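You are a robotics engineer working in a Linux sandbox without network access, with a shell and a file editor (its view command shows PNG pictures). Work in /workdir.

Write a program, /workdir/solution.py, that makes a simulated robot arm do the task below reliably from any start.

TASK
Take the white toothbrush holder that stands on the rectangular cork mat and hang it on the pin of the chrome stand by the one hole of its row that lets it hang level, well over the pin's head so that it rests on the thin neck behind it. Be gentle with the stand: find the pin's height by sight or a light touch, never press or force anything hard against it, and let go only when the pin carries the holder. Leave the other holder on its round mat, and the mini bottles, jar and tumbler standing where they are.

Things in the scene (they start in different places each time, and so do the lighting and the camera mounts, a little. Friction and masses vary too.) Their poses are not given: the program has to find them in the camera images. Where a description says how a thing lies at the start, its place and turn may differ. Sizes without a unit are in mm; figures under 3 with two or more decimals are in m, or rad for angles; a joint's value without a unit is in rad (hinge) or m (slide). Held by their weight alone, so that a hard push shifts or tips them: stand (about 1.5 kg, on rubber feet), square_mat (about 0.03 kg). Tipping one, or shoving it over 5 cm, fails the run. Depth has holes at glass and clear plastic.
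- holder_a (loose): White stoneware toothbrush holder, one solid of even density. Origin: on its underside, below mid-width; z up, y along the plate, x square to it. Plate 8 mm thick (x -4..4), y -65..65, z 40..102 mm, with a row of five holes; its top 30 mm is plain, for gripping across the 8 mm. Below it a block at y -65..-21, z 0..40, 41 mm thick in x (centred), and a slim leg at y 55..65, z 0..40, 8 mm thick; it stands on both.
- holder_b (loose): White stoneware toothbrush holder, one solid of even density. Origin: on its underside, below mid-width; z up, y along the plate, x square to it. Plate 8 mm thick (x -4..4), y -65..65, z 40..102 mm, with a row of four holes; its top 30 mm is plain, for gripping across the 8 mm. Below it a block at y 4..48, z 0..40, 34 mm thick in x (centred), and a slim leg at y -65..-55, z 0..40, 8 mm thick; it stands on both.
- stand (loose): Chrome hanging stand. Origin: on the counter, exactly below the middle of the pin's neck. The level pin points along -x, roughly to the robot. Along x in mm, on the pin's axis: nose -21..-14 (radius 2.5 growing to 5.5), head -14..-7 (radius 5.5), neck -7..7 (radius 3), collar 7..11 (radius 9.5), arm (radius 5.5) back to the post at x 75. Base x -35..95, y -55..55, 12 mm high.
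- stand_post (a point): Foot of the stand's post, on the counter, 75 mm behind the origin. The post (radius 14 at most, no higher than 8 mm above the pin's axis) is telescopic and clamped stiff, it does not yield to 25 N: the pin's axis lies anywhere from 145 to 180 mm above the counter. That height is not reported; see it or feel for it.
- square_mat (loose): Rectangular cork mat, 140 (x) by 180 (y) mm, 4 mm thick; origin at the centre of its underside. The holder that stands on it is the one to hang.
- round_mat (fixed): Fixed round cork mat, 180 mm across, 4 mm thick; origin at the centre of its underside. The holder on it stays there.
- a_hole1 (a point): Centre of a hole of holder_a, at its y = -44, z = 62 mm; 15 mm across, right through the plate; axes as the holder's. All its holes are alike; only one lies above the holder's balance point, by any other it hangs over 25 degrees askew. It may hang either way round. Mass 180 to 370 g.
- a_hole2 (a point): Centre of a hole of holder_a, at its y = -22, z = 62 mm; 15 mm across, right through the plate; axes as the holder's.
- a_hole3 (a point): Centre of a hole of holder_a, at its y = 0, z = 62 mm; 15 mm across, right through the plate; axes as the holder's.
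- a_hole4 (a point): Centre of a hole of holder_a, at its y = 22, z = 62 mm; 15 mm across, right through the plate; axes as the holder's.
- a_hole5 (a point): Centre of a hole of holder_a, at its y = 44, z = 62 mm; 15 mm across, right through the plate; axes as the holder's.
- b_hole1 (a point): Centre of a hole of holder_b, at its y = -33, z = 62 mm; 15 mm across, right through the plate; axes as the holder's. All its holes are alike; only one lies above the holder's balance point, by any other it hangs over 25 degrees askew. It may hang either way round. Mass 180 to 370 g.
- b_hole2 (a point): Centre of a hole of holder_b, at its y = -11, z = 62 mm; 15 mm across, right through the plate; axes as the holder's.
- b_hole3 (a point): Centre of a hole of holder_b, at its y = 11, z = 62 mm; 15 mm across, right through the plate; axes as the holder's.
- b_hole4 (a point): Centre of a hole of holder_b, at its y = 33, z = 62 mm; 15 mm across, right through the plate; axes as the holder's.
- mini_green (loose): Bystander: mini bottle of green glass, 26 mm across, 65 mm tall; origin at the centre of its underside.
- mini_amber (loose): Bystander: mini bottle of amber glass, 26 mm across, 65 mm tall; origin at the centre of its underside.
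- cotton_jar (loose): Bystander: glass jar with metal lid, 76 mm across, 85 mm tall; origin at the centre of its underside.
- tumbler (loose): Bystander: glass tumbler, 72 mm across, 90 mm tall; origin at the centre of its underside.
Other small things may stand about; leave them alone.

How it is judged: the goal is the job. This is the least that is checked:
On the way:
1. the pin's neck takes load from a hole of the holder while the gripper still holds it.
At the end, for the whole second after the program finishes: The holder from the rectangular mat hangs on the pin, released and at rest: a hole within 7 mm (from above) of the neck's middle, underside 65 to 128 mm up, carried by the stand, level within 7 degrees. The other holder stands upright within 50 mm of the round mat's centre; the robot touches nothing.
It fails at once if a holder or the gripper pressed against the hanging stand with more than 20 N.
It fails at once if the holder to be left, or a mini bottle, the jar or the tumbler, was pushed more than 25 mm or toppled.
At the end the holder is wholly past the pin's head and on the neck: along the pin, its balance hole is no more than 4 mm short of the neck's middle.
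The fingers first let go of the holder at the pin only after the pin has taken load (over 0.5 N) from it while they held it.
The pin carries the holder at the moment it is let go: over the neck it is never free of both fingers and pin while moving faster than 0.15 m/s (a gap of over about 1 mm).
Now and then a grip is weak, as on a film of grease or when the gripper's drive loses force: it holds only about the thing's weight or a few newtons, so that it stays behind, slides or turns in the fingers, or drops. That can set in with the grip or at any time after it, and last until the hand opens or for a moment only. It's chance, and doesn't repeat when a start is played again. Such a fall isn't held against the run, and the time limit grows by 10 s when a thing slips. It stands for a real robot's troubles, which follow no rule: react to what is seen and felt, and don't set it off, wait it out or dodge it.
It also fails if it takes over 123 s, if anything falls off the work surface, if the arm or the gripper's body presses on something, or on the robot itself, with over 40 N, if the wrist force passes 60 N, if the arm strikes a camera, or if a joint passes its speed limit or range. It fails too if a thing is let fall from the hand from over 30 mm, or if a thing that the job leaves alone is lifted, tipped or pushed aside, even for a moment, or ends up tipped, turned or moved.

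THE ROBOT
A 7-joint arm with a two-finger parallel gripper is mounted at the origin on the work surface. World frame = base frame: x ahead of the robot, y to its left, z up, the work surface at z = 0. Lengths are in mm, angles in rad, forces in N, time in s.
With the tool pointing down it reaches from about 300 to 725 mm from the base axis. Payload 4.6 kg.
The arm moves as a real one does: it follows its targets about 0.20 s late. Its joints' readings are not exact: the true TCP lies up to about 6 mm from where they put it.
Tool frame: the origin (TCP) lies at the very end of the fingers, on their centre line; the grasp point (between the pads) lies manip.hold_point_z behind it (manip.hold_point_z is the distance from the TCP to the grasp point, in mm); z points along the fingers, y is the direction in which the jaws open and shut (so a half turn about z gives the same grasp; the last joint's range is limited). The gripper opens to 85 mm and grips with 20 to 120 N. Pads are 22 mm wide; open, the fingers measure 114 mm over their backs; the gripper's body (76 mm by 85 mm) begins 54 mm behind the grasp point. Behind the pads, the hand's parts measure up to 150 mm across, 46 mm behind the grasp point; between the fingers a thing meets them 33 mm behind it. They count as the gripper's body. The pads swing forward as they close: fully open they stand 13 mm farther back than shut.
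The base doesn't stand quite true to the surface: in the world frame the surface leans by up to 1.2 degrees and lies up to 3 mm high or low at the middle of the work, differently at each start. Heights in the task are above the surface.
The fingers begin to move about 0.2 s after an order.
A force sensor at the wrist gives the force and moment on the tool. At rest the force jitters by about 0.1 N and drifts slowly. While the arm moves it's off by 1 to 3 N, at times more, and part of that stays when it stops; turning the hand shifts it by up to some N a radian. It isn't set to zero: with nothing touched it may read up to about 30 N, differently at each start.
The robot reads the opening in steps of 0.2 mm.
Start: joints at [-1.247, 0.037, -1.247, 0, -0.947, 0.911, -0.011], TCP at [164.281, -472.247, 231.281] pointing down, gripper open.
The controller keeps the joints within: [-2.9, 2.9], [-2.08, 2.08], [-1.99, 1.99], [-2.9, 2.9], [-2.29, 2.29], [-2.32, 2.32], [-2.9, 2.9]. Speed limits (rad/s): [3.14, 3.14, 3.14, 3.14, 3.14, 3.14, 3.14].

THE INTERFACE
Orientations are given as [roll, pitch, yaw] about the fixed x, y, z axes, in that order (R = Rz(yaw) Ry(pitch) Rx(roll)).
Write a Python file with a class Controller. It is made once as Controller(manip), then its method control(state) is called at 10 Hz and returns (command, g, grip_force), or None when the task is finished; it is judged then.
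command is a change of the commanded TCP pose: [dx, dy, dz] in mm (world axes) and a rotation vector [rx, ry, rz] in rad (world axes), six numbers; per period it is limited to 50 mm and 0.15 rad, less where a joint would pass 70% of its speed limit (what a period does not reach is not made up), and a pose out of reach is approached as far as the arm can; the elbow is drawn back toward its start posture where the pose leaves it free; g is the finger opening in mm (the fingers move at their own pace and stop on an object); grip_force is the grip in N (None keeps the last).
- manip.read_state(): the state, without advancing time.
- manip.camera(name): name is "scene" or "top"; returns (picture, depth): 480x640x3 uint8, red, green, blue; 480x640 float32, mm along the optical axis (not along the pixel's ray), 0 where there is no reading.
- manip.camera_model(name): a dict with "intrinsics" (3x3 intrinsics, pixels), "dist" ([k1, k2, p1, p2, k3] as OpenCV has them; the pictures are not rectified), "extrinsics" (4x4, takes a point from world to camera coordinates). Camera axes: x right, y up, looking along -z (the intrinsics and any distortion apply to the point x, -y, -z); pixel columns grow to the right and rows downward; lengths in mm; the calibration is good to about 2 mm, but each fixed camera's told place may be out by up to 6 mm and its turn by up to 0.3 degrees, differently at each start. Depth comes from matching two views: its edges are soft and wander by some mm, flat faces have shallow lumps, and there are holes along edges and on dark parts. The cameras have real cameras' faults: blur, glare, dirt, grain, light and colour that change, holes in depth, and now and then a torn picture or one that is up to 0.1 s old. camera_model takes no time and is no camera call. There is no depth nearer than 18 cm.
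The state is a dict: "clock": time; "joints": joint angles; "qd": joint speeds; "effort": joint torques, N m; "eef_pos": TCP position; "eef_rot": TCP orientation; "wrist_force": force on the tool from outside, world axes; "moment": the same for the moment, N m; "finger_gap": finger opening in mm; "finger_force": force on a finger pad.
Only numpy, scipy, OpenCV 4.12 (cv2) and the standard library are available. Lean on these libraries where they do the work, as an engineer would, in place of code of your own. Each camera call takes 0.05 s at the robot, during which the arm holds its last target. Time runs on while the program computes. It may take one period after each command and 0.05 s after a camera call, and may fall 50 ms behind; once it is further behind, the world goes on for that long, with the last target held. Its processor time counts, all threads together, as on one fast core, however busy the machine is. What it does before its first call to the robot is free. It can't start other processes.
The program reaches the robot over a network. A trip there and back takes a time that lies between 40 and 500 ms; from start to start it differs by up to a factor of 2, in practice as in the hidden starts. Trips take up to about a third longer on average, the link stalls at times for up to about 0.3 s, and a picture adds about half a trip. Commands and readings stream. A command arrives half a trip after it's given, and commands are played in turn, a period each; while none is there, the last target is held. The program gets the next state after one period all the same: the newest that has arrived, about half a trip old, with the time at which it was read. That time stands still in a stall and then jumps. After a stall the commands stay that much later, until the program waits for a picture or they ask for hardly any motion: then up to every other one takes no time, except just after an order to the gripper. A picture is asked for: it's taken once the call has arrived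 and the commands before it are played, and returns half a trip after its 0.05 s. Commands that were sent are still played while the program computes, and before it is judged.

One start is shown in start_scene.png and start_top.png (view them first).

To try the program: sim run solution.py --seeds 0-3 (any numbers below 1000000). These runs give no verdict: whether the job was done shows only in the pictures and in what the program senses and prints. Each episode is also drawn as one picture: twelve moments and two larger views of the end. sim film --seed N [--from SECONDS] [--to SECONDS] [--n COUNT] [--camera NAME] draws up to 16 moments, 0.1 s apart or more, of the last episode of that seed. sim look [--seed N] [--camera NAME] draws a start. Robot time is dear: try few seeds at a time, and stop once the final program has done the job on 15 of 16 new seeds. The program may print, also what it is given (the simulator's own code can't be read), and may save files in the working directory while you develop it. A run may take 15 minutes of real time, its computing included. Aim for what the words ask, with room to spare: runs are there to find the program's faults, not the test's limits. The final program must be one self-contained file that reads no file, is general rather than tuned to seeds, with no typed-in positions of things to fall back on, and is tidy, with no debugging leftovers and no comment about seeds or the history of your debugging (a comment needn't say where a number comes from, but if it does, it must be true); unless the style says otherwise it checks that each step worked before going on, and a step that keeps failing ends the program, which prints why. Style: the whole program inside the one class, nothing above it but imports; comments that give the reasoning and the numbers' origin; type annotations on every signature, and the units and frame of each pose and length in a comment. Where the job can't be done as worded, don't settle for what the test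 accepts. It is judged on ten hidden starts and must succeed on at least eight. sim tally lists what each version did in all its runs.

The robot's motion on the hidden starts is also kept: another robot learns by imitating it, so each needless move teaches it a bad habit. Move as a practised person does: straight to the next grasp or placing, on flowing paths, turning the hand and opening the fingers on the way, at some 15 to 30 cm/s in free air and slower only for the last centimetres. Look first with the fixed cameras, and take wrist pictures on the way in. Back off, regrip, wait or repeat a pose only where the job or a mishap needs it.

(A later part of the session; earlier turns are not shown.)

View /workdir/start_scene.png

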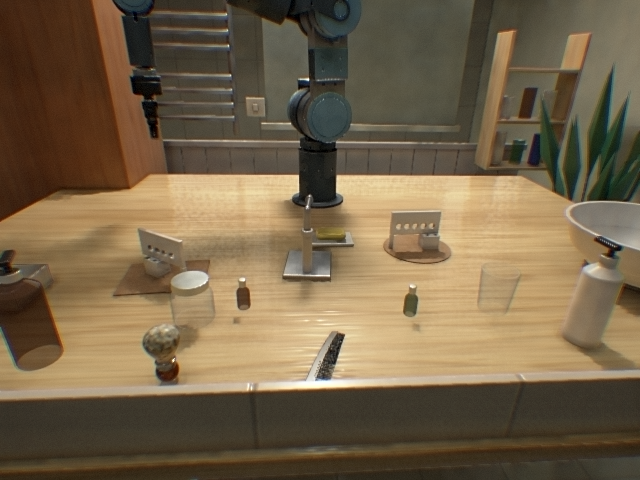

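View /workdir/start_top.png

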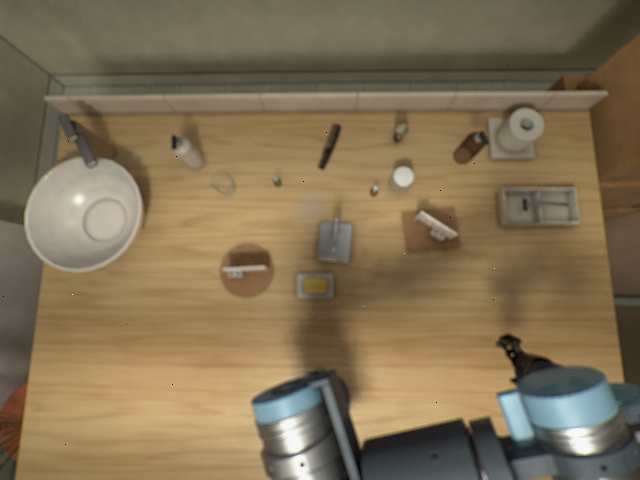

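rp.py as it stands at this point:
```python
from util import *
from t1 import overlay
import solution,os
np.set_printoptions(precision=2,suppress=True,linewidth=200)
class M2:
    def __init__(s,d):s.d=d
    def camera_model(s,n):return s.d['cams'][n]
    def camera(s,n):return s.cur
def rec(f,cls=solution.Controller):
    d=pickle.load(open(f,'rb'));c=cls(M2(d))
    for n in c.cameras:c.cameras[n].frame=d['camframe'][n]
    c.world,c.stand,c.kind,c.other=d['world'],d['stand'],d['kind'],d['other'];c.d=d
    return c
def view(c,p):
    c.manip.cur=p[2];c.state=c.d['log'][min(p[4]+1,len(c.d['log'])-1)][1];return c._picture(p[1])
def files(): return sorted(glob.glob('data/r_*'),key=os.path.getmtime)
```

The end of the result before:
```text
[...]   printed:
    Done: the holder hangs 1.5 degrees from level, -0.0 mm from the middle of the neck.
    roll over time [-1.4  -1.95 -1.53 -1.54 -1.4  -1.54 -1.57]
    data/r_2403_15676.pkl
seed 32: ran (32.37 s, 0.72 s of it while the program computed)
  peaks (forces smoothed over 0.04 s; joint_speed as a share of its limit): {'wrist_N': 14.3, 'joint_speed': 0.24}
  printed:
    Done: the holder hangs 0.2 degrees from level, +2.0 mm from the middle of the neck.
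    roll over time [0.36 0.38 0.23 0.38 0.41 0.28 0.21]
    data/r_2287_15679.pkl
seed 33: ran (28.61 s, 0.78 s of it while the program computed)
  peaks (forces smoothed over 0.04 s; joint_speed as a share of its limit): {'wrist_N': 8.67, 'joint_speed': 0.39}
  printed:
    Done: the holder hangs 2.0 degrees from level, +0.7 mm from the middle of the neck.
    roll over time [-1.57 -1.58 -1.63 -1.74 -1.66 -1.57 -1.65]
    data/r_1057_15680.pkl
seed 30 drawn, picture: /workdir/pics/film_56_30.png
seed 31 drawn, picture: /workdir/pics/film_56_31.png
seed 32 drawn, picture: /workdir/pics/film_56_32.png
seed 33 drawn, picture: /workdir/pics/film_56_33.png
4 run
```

```bash
cd /workdir; grep -n "note\|dbg" solution.py; sim run solution.py --seeds 100-115
```

```text
seed 100: ran (20.72 s, 0.82 s of it while the program computed)
  peaks (forces smoothed over 0.04 s; joint_speed as a share of its limit): {'wrist_N': 8.18, 'joint_speed': 0.24}
  printed:
    Done: the holder hangs 0.8 degrees from level, +0.6 mm from the middle of the neck.
seed 101: ran (24.79 s, 0.82 s of it while the program computed)
  peaks (forces smoothed over 0.04 s; joint_speed as a share of its limit): {'wrist_N': 13.86, 'joint_speed': 0.25}
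  printed:
    Done: the holder hangs 0.4 degrees from level, +1.0 mm from the middle of the neck.
seed 102: ran (26.56 s, 0.78 s of it while the program computed)
  peaks (forces smoothed over 0.04 s; joint_speed as a share of its limit): {'wrist_N': 14.91, 'joint_speed': 0.32}
  printed:
    Done: the holder hangs 0.9 degrees from level, +1.0 mm from the middle of the neck.
seed 103: ran (26.54 s, 0.76 s of it while the program computed)
  peaks (forces smoothed over 0.04 s; joint_speed as a share of its limit): {'wrist_N': 14.85, 'joint_speed': 0.24}
  printed:
    Done: the holder hangs 1.4 degrees from level, +1.1 mm from the middle of the neck.
seed 104: ran (24.62 s, 0.72 s of it while the program computed)
  peaks (forces smoothed over 0.04 s; joint_speed as a share of its limit): {'wrist_N': 7.74, 'joint_speed': 0.19}
  printed:
    Done: the holder hangs 0.4 degrees from level, +3.3 mm from the middle of the neck.
seed 105: ran (26.16 s, 0.97 s of it while the program computed)
  peaks (forces smoothed over 0.04 s; joint_speed as a share of its limit): {'wrist_N': 10.93, 'joint_speed': 0.33}
  printed:
    Done: the holder hangs 0.0 degrees from level, +0.8 mm from the middle of the neck.
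seed 106: ran (29.58 s, 0.71 s of it while the program computed)
  peaks (forces smoothed over 0.04 s; joint_speed as a share of its limit): {'wrist_N': 9.57, 'joint_speed': 0.23}
  printed:
    Done: the holder hangs 0.4 degrees from level, +0.5 mm from the middle of the neck.
seed 107: ran (25.76 s, 0.75 s of it while the program computed)
  peaks (forces smoothed over 0.04 s; joint_speed as a share of its limit): {'wrist_N': 9.97, 'joint_speed': 0.23}
  printed:
    Done: the holder hangs 1.5 degrees from level, +0.5 mm from the middle of the neck.
seed 108: ran (26.48 s, 0.72 s of it while the program computed)
  peaks (forces smoothed over 0.04 s; joint_speed as a share of its limit): {'wrist_N': 11.99, 'joint_speed': 0.29}
  printed:
    Done: the holder hangs 0.1 degrees from level, +1.7 mm from the middle of the neck.
seed 109: ran (23.25 s, 0.81 s of it while the program computed)
  peaks (forces smoothed over 0.04 s; joint_speed as a share of its limit): {'wrist_N': 10.41, 'joint_speed': 0.28}
  printed:
    Done: the holder hangs 1.0 degrees from level, +0.3 mm from the middle of the neck.
seed 110: ran (28.72 s, 0.79 s of it while the program computed)
  peaks (forces smoothed over 0.04 s; joint_speed as a share of its limit): {'wrist_N': 10.34, 'joint_speed': 0.25}
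  printed:
    Done: the holder hangs 0.7 degrees from level, +1.8 mm from the middle of the neck.
seed 111: ran (26.49 s, 0.77 s of it while the program computed)
  peaks (forces smoothed over 0.04 s; joint_speed as a share of its limit): {'wrist_N': 15.7, 'joint_speed': 0.26}
  printed:
    Done: the holder hangs 0.2 degrees from level, +1.1 mm from the middle of the neck.
seed 112: ran (23.62 s, 0.76 s of it while the program computed)
  peaks (forces smoothed over 0.04 s; joint_speed as a share of its limit): {'wrist_N': 11.72, 'joint_speed': 0.43}
  printed:
    Done: the holder hangs 2.5 degrees from level, +0.6 mm from the middle of the neck.
seed 113: ran (23.42 s, 0.77 s of it while the program computed)
  peaks (forces smoothed over 0.04 s; joint_speed as a share of its limit): {'wrist_N': 14.27, 'joint_speed': 0.44}
  printed:
    Done: the holder hangs 0.4 degrees from level, +0.3 mm from the middle of the neck.
seed 114: ran (25.61 s, 0.78 s of it while the program computed)
  peaks (forces smoothed over 0.04 s; joint_speed as a share of its limit): {'wrist_N': 14.69, 'joint_speed': 0.31}
  printed:
    Done: the holder hangs 1.4 degrees from level, +1.5 mm from the middle of the neck.
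seed 115: ran (24.72 s, 0.74 s of it while the program computed)
  peaks (forces smoothed over 0.04 s; joint_speed as a share of its limit): {'wrist_N': 9.75, 'joint_speed': 0.38}
  printed:
    Done: the holder hangs 0.6 degrees from level, +1.3 mm from the middle of the neck.
seed 100 drawn, picture: /workdir/pics/film_72_100.png
seed 101 drawn, picture: /workdir/pics/film_72_101.png
seed 102 drawn, picture: /workdir/pics/film_72_102.png
seed 103 drawn, picture: /workdir/pics/film_72_103.png
seed 104 drawn, picture: /workdir/pics/film_72_104.png
seed 105 drawn, picture: /workdir/pics/film_72_105.png
seed 106 drawn, picture: /workdir/pics/film_72_106.png
seed 107 drawn, picture: /workdir/pics/film_72_107.png
seed 108 drawn, picture: /workdir/pics/film_72_108.png
seed 109 drawn, picture: /workdir/pics/film_72_109.png
seed 110 drawn, picture: /workdir/pics/film_72_110.png
seed 111 drawn, picture: /workdir/pics/film_72_111.png
seed 112 drawn, picture: /workdir/pics/film_72_112.png
seed 113 drawn, picture: /workdir/pics/film_72_113.png
seed 114 drawn, picture: /workdir/pics/film_72_114.png
seed 115 drawn, picture: /workdir/pics/film_72_115.png
16 run
```

```bash
cd /workdir; python3 - <<'E'
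import cv2,numpy as np
t=[]
for s in range(100,116):
    a=cv2.imread(f'pics/film_72_{s}.png');b=cv2.resize(a[675+150:675+360,600+70:600+530],None,fx=1.3,fy=1.3,interpolation=cv2.INTER_CUBIC);cv2.putText(b,str(s),(4,18),0,.6,(0,255,255),2);t.append(b)
t+=[t[0]*0]*2
cv2.imwrite('pics/ends.png',np.vstack([np.hstack(t[i:i+3]) for i in range(0,18,3)]))
E
sim tally | tail -30; python3 - <<'E'
import ast
m=ast.parse(open('/workdir/solution.py').read());print([type(n).__name__ for n in m.body])
for f in ast.walk(m):
    if isinstance(f,ast.FunctionDef) and (f.returns is None or any(a.annotation is None and a.arg!='self' for a in f.args.args)):print('unannotated',f.name)
E
wc -l solution.py
```

View /workdir/pics/ends.png

View /workdir/pics/film_72_111.png

```text
version 1, grab.py: 8 runs, on seeds 0-7; peak wrist force 0 N, highest fall 0 mm, largest shift of a thing to be left alone 0 mm
version 2, e1.py: 4 runs, on seeds 0-3; peak wrist force 13 N, highest fall 0 mm, largest shift of a thing to be left alone 0 mm
version 3, dev.py: 4 runs, on seeds 0-3; peak wrist force 15 N, highest fall 0 mm, largest shift of a thing to be left alone 0 mm
version 4, dev.py: 8 runs, on seeds 4-11; peak wrist force 14 N, highest fall 0 mm, largest shift of a thing to be left alone 0 mm
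version 5, dev.py: 8 runs, on seeds 12-19; peak wrist force 13 N, highest fall 0 mm, largest shift of a thing to be left alone 0 mm
version 6, dev.py: 8 runs, on seeds 20-27; peak wrist force 17 N, highest fall 64 mm, largest shift of a thing to be left alone 0 mm
version 7, dev.py: 4 runs, on seeds 20-21,24,26; peak wrist force 3 N, highest fall 54 mm, largest shift of a thing to be left alone 0 mm
version 8, dev.py: 4 runs, on seeds 20-21,24,26; peak wrist force 61 N, highest fall 61 mm, largest shift of a thing to be left alone 3 mm
version 9, dev.py: 4 runs, on seeds 20-21,25-26; peak wrist force 25 N, highest fall 80 mm, largest shift of a thing to be left alone 1 mm
version 10, dev.py: 4 runs, on seeds 30-33; peak wrist force 14 N, highest fall 0 mm, largest shift of a thing to be left alone 0 mm
version 11, solution.py as it stands: 16 runs, on seeds 100-115; peak wrist force 16 N, highest fall 0 mm, largest shift of a thing to be left alone 0 mm
['ImportFrom', 'ImportFrom', 'ImportFrom', 'ImportFrom', 'Import', 'Import', 'ImportFrom', 'ImportFrom', 'ImportFrom', 'ImportFrom', 'ClassDef']
1012 solution.py
```

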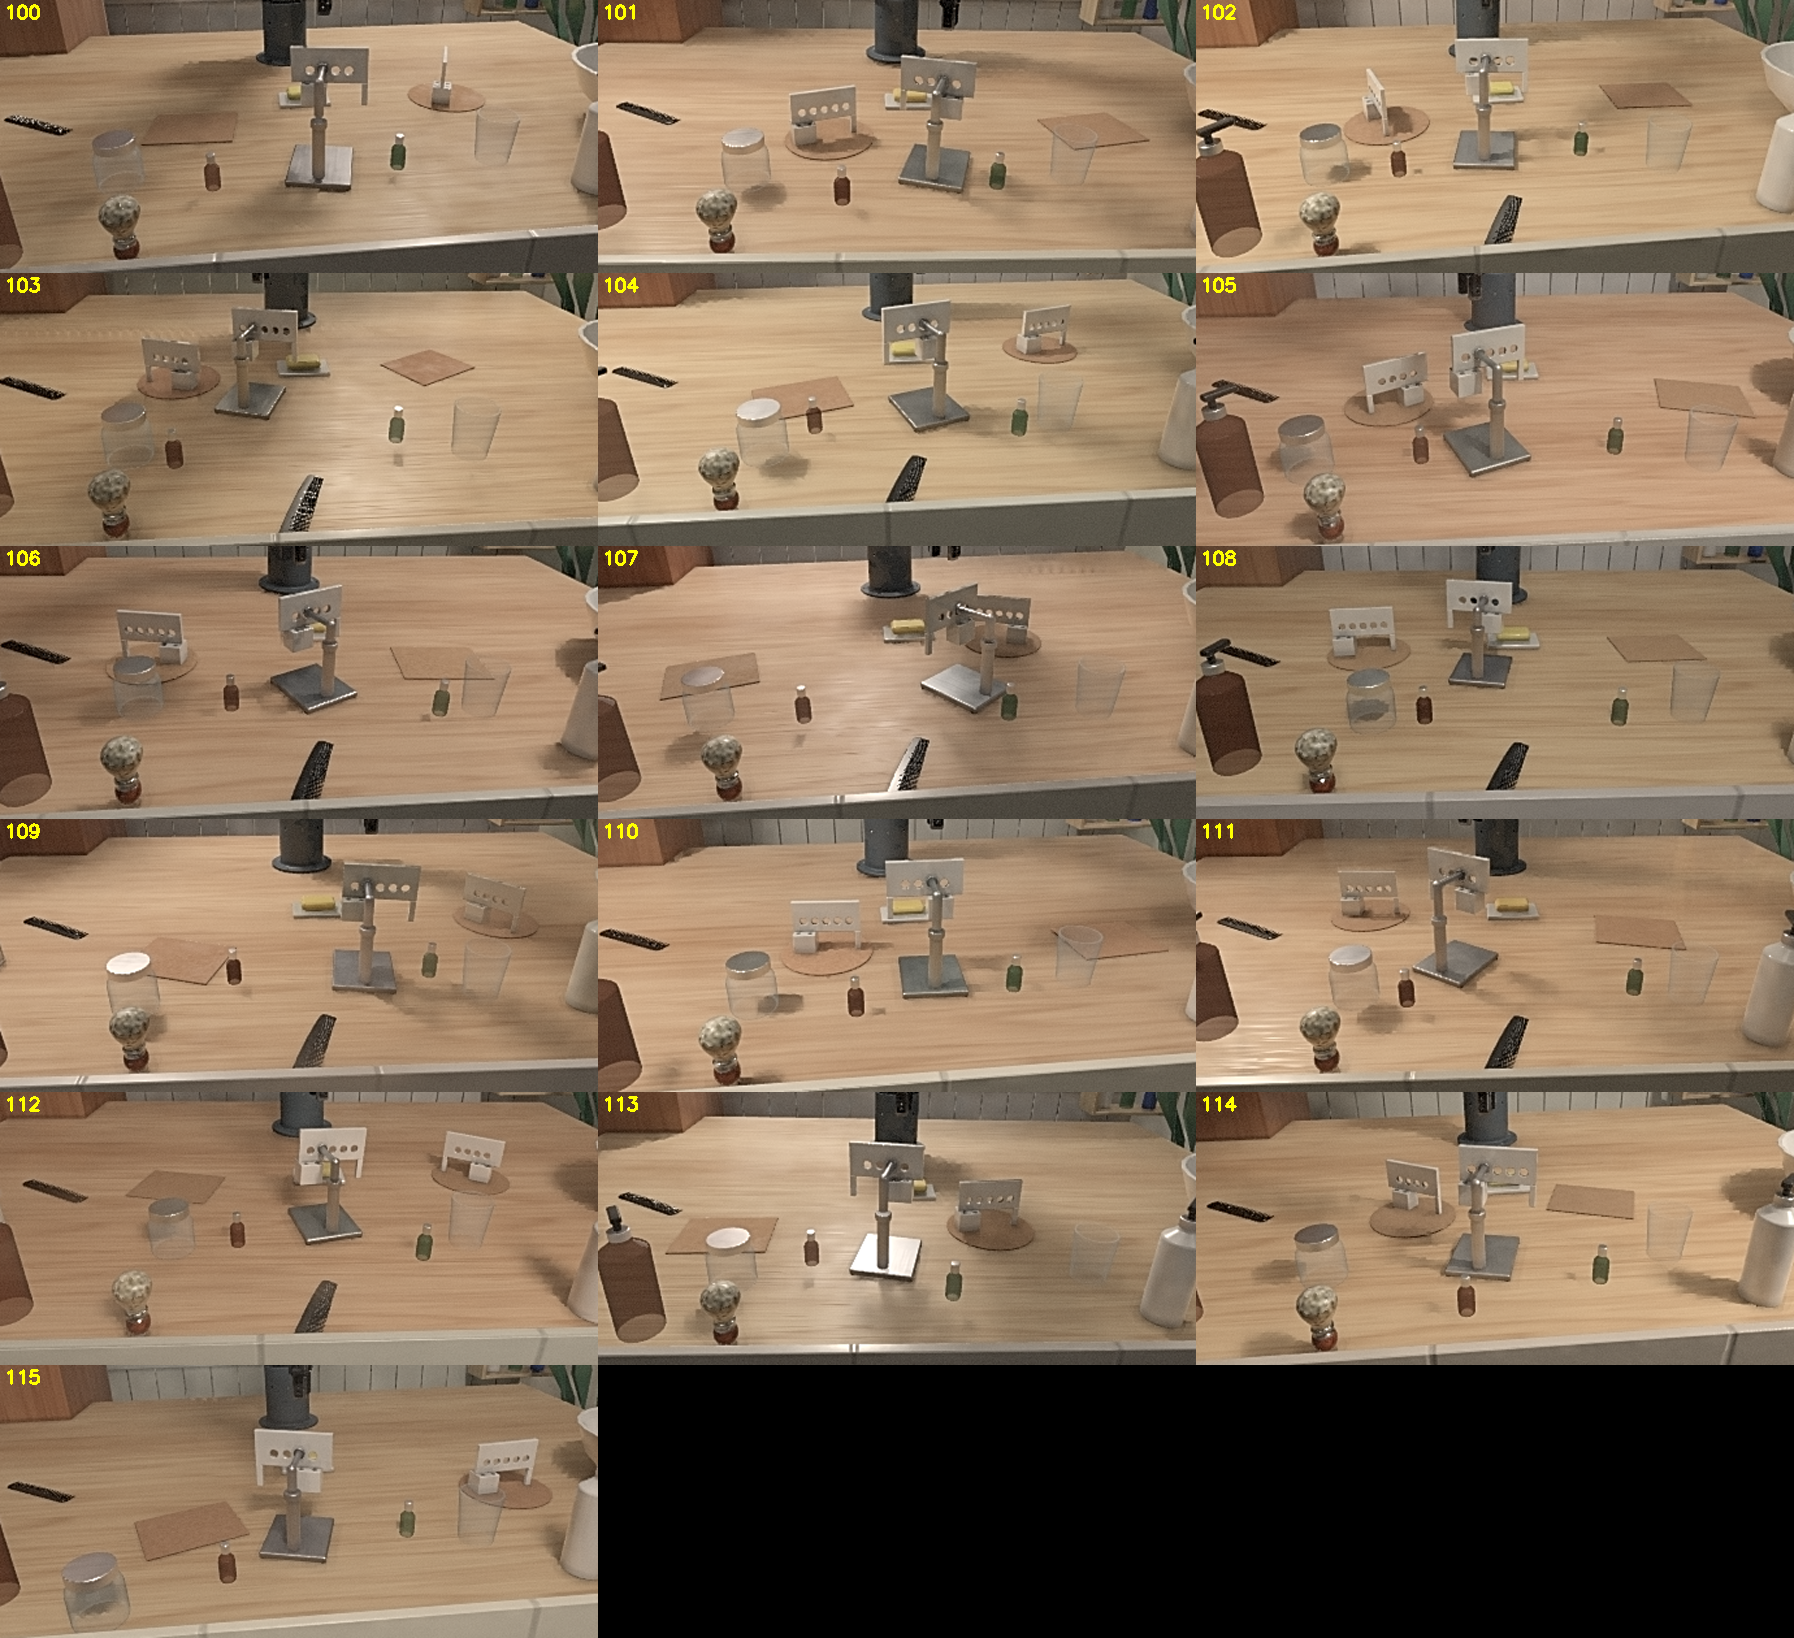

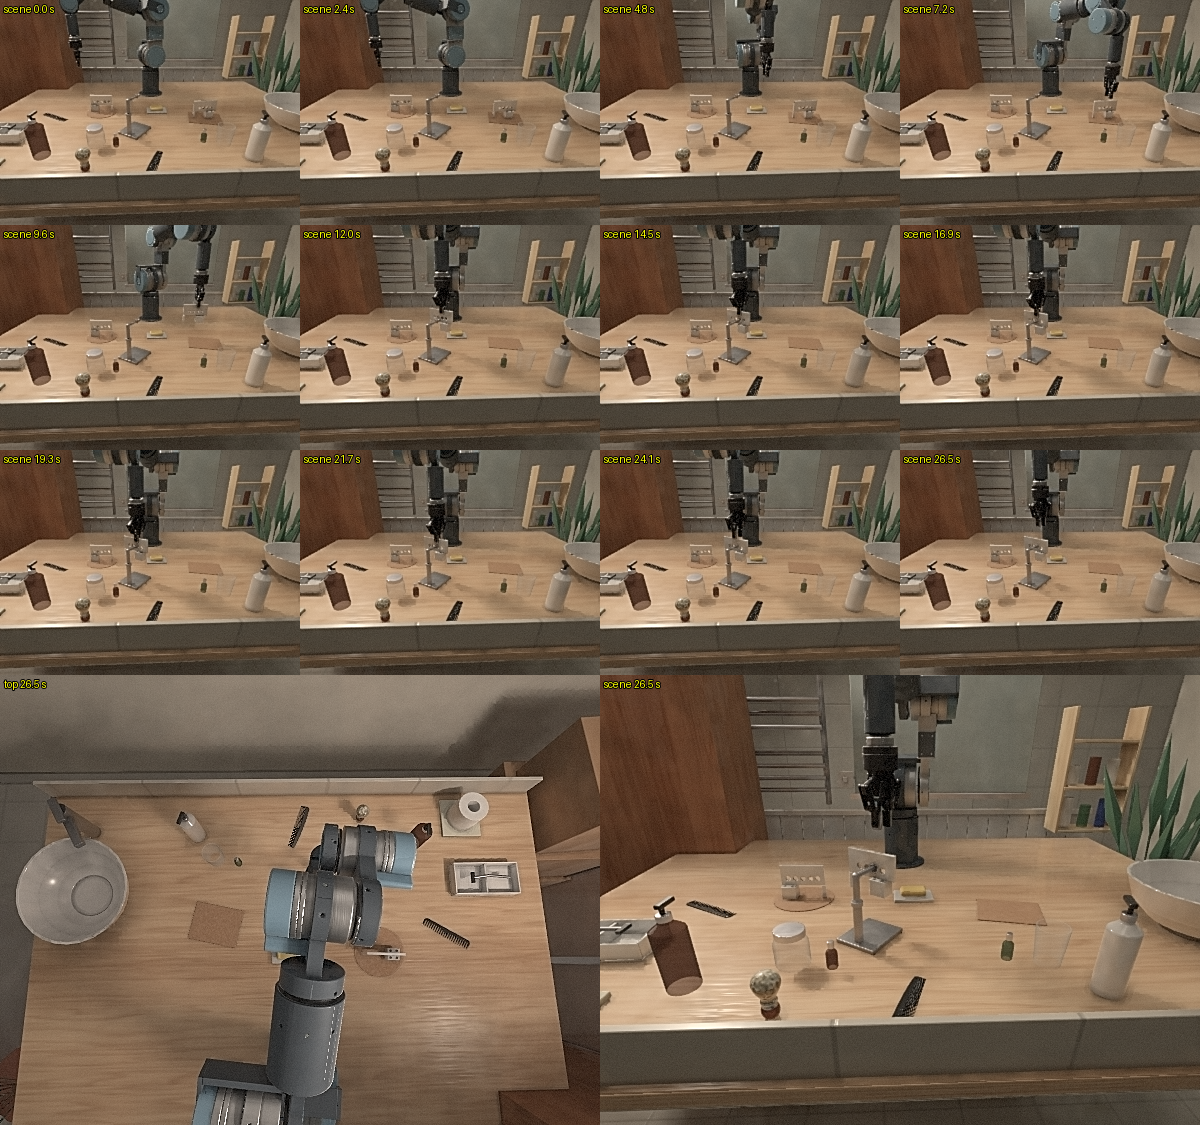

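```bash
cd /workdir; cat > t18.py <<'E'
from rp import *
for f in ['old4/r_6202_29221.pkl','old4/r_972_31019.pkl','old4/r_5301_29220.pkl']:
    d=pickle.load(open(f,'rb'))
    class M(M2):
        late=False
        def camera(s,n): return [p for p in d['pics'] if p[1]==n][-1 if s.late else 0][2]
    m=M(d);c=solution.Controller(m);h=c._survey();m.late=True
    c.target=d['log'][-1][2];c.state=dict(d['log'][-1][1]);c.calibrated=c._commanded();c._see_fingers=lambda:iter(())
    F=c._find_fallen(c._picture('scene'));n=0;room=1e9;big=np.zeros(2)
    for cmd,g,_ in c._right(F):
        c.state.update(finger_gap=max(g,43),finger_force=60);c.forces.append(np.zeros(3));n+=1
        room=min(room,c._room(c._commanded()));big=np.maximum(big,[np.linalg.norm(cmd[:3]),np.linalg.norm(cmd[3:])])
    print(f,n,'periods, least room %.0f'%room,'largest step',big)
E
python3 t18.py; mkdir -p dev_files; mv *.py data old old2 old3 old4 dev_files/; mv dev_files/solution.py .; rm -rf __pycache__; ls; sim tally | tail -1
```

```text
The holder has fallen over: moving it to a clear spot.
old4/r_6202_29221.pkl 210 periods, least room 8 largest step [15.79  0.07]
The holder has fallen over: moving it to a clear spot.
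old4/r_972_31019.pkl 202 periods, least room 15 largest step [14.94  0.07]
The holder has fallen over: moving it to a clear spot.
old4/r_5301_29220.pkl 217 periods, least room 13 largest step [15.63  0.07]
dev_files
pics
solution.py
start_scene.png
start_top.png
version 11, solution.py as it stands: 16 runs, on seeds 100-115; peak wrist force 16 N, highest fall 0 mm, largest shift of a thing to be left alone 0 mm
```

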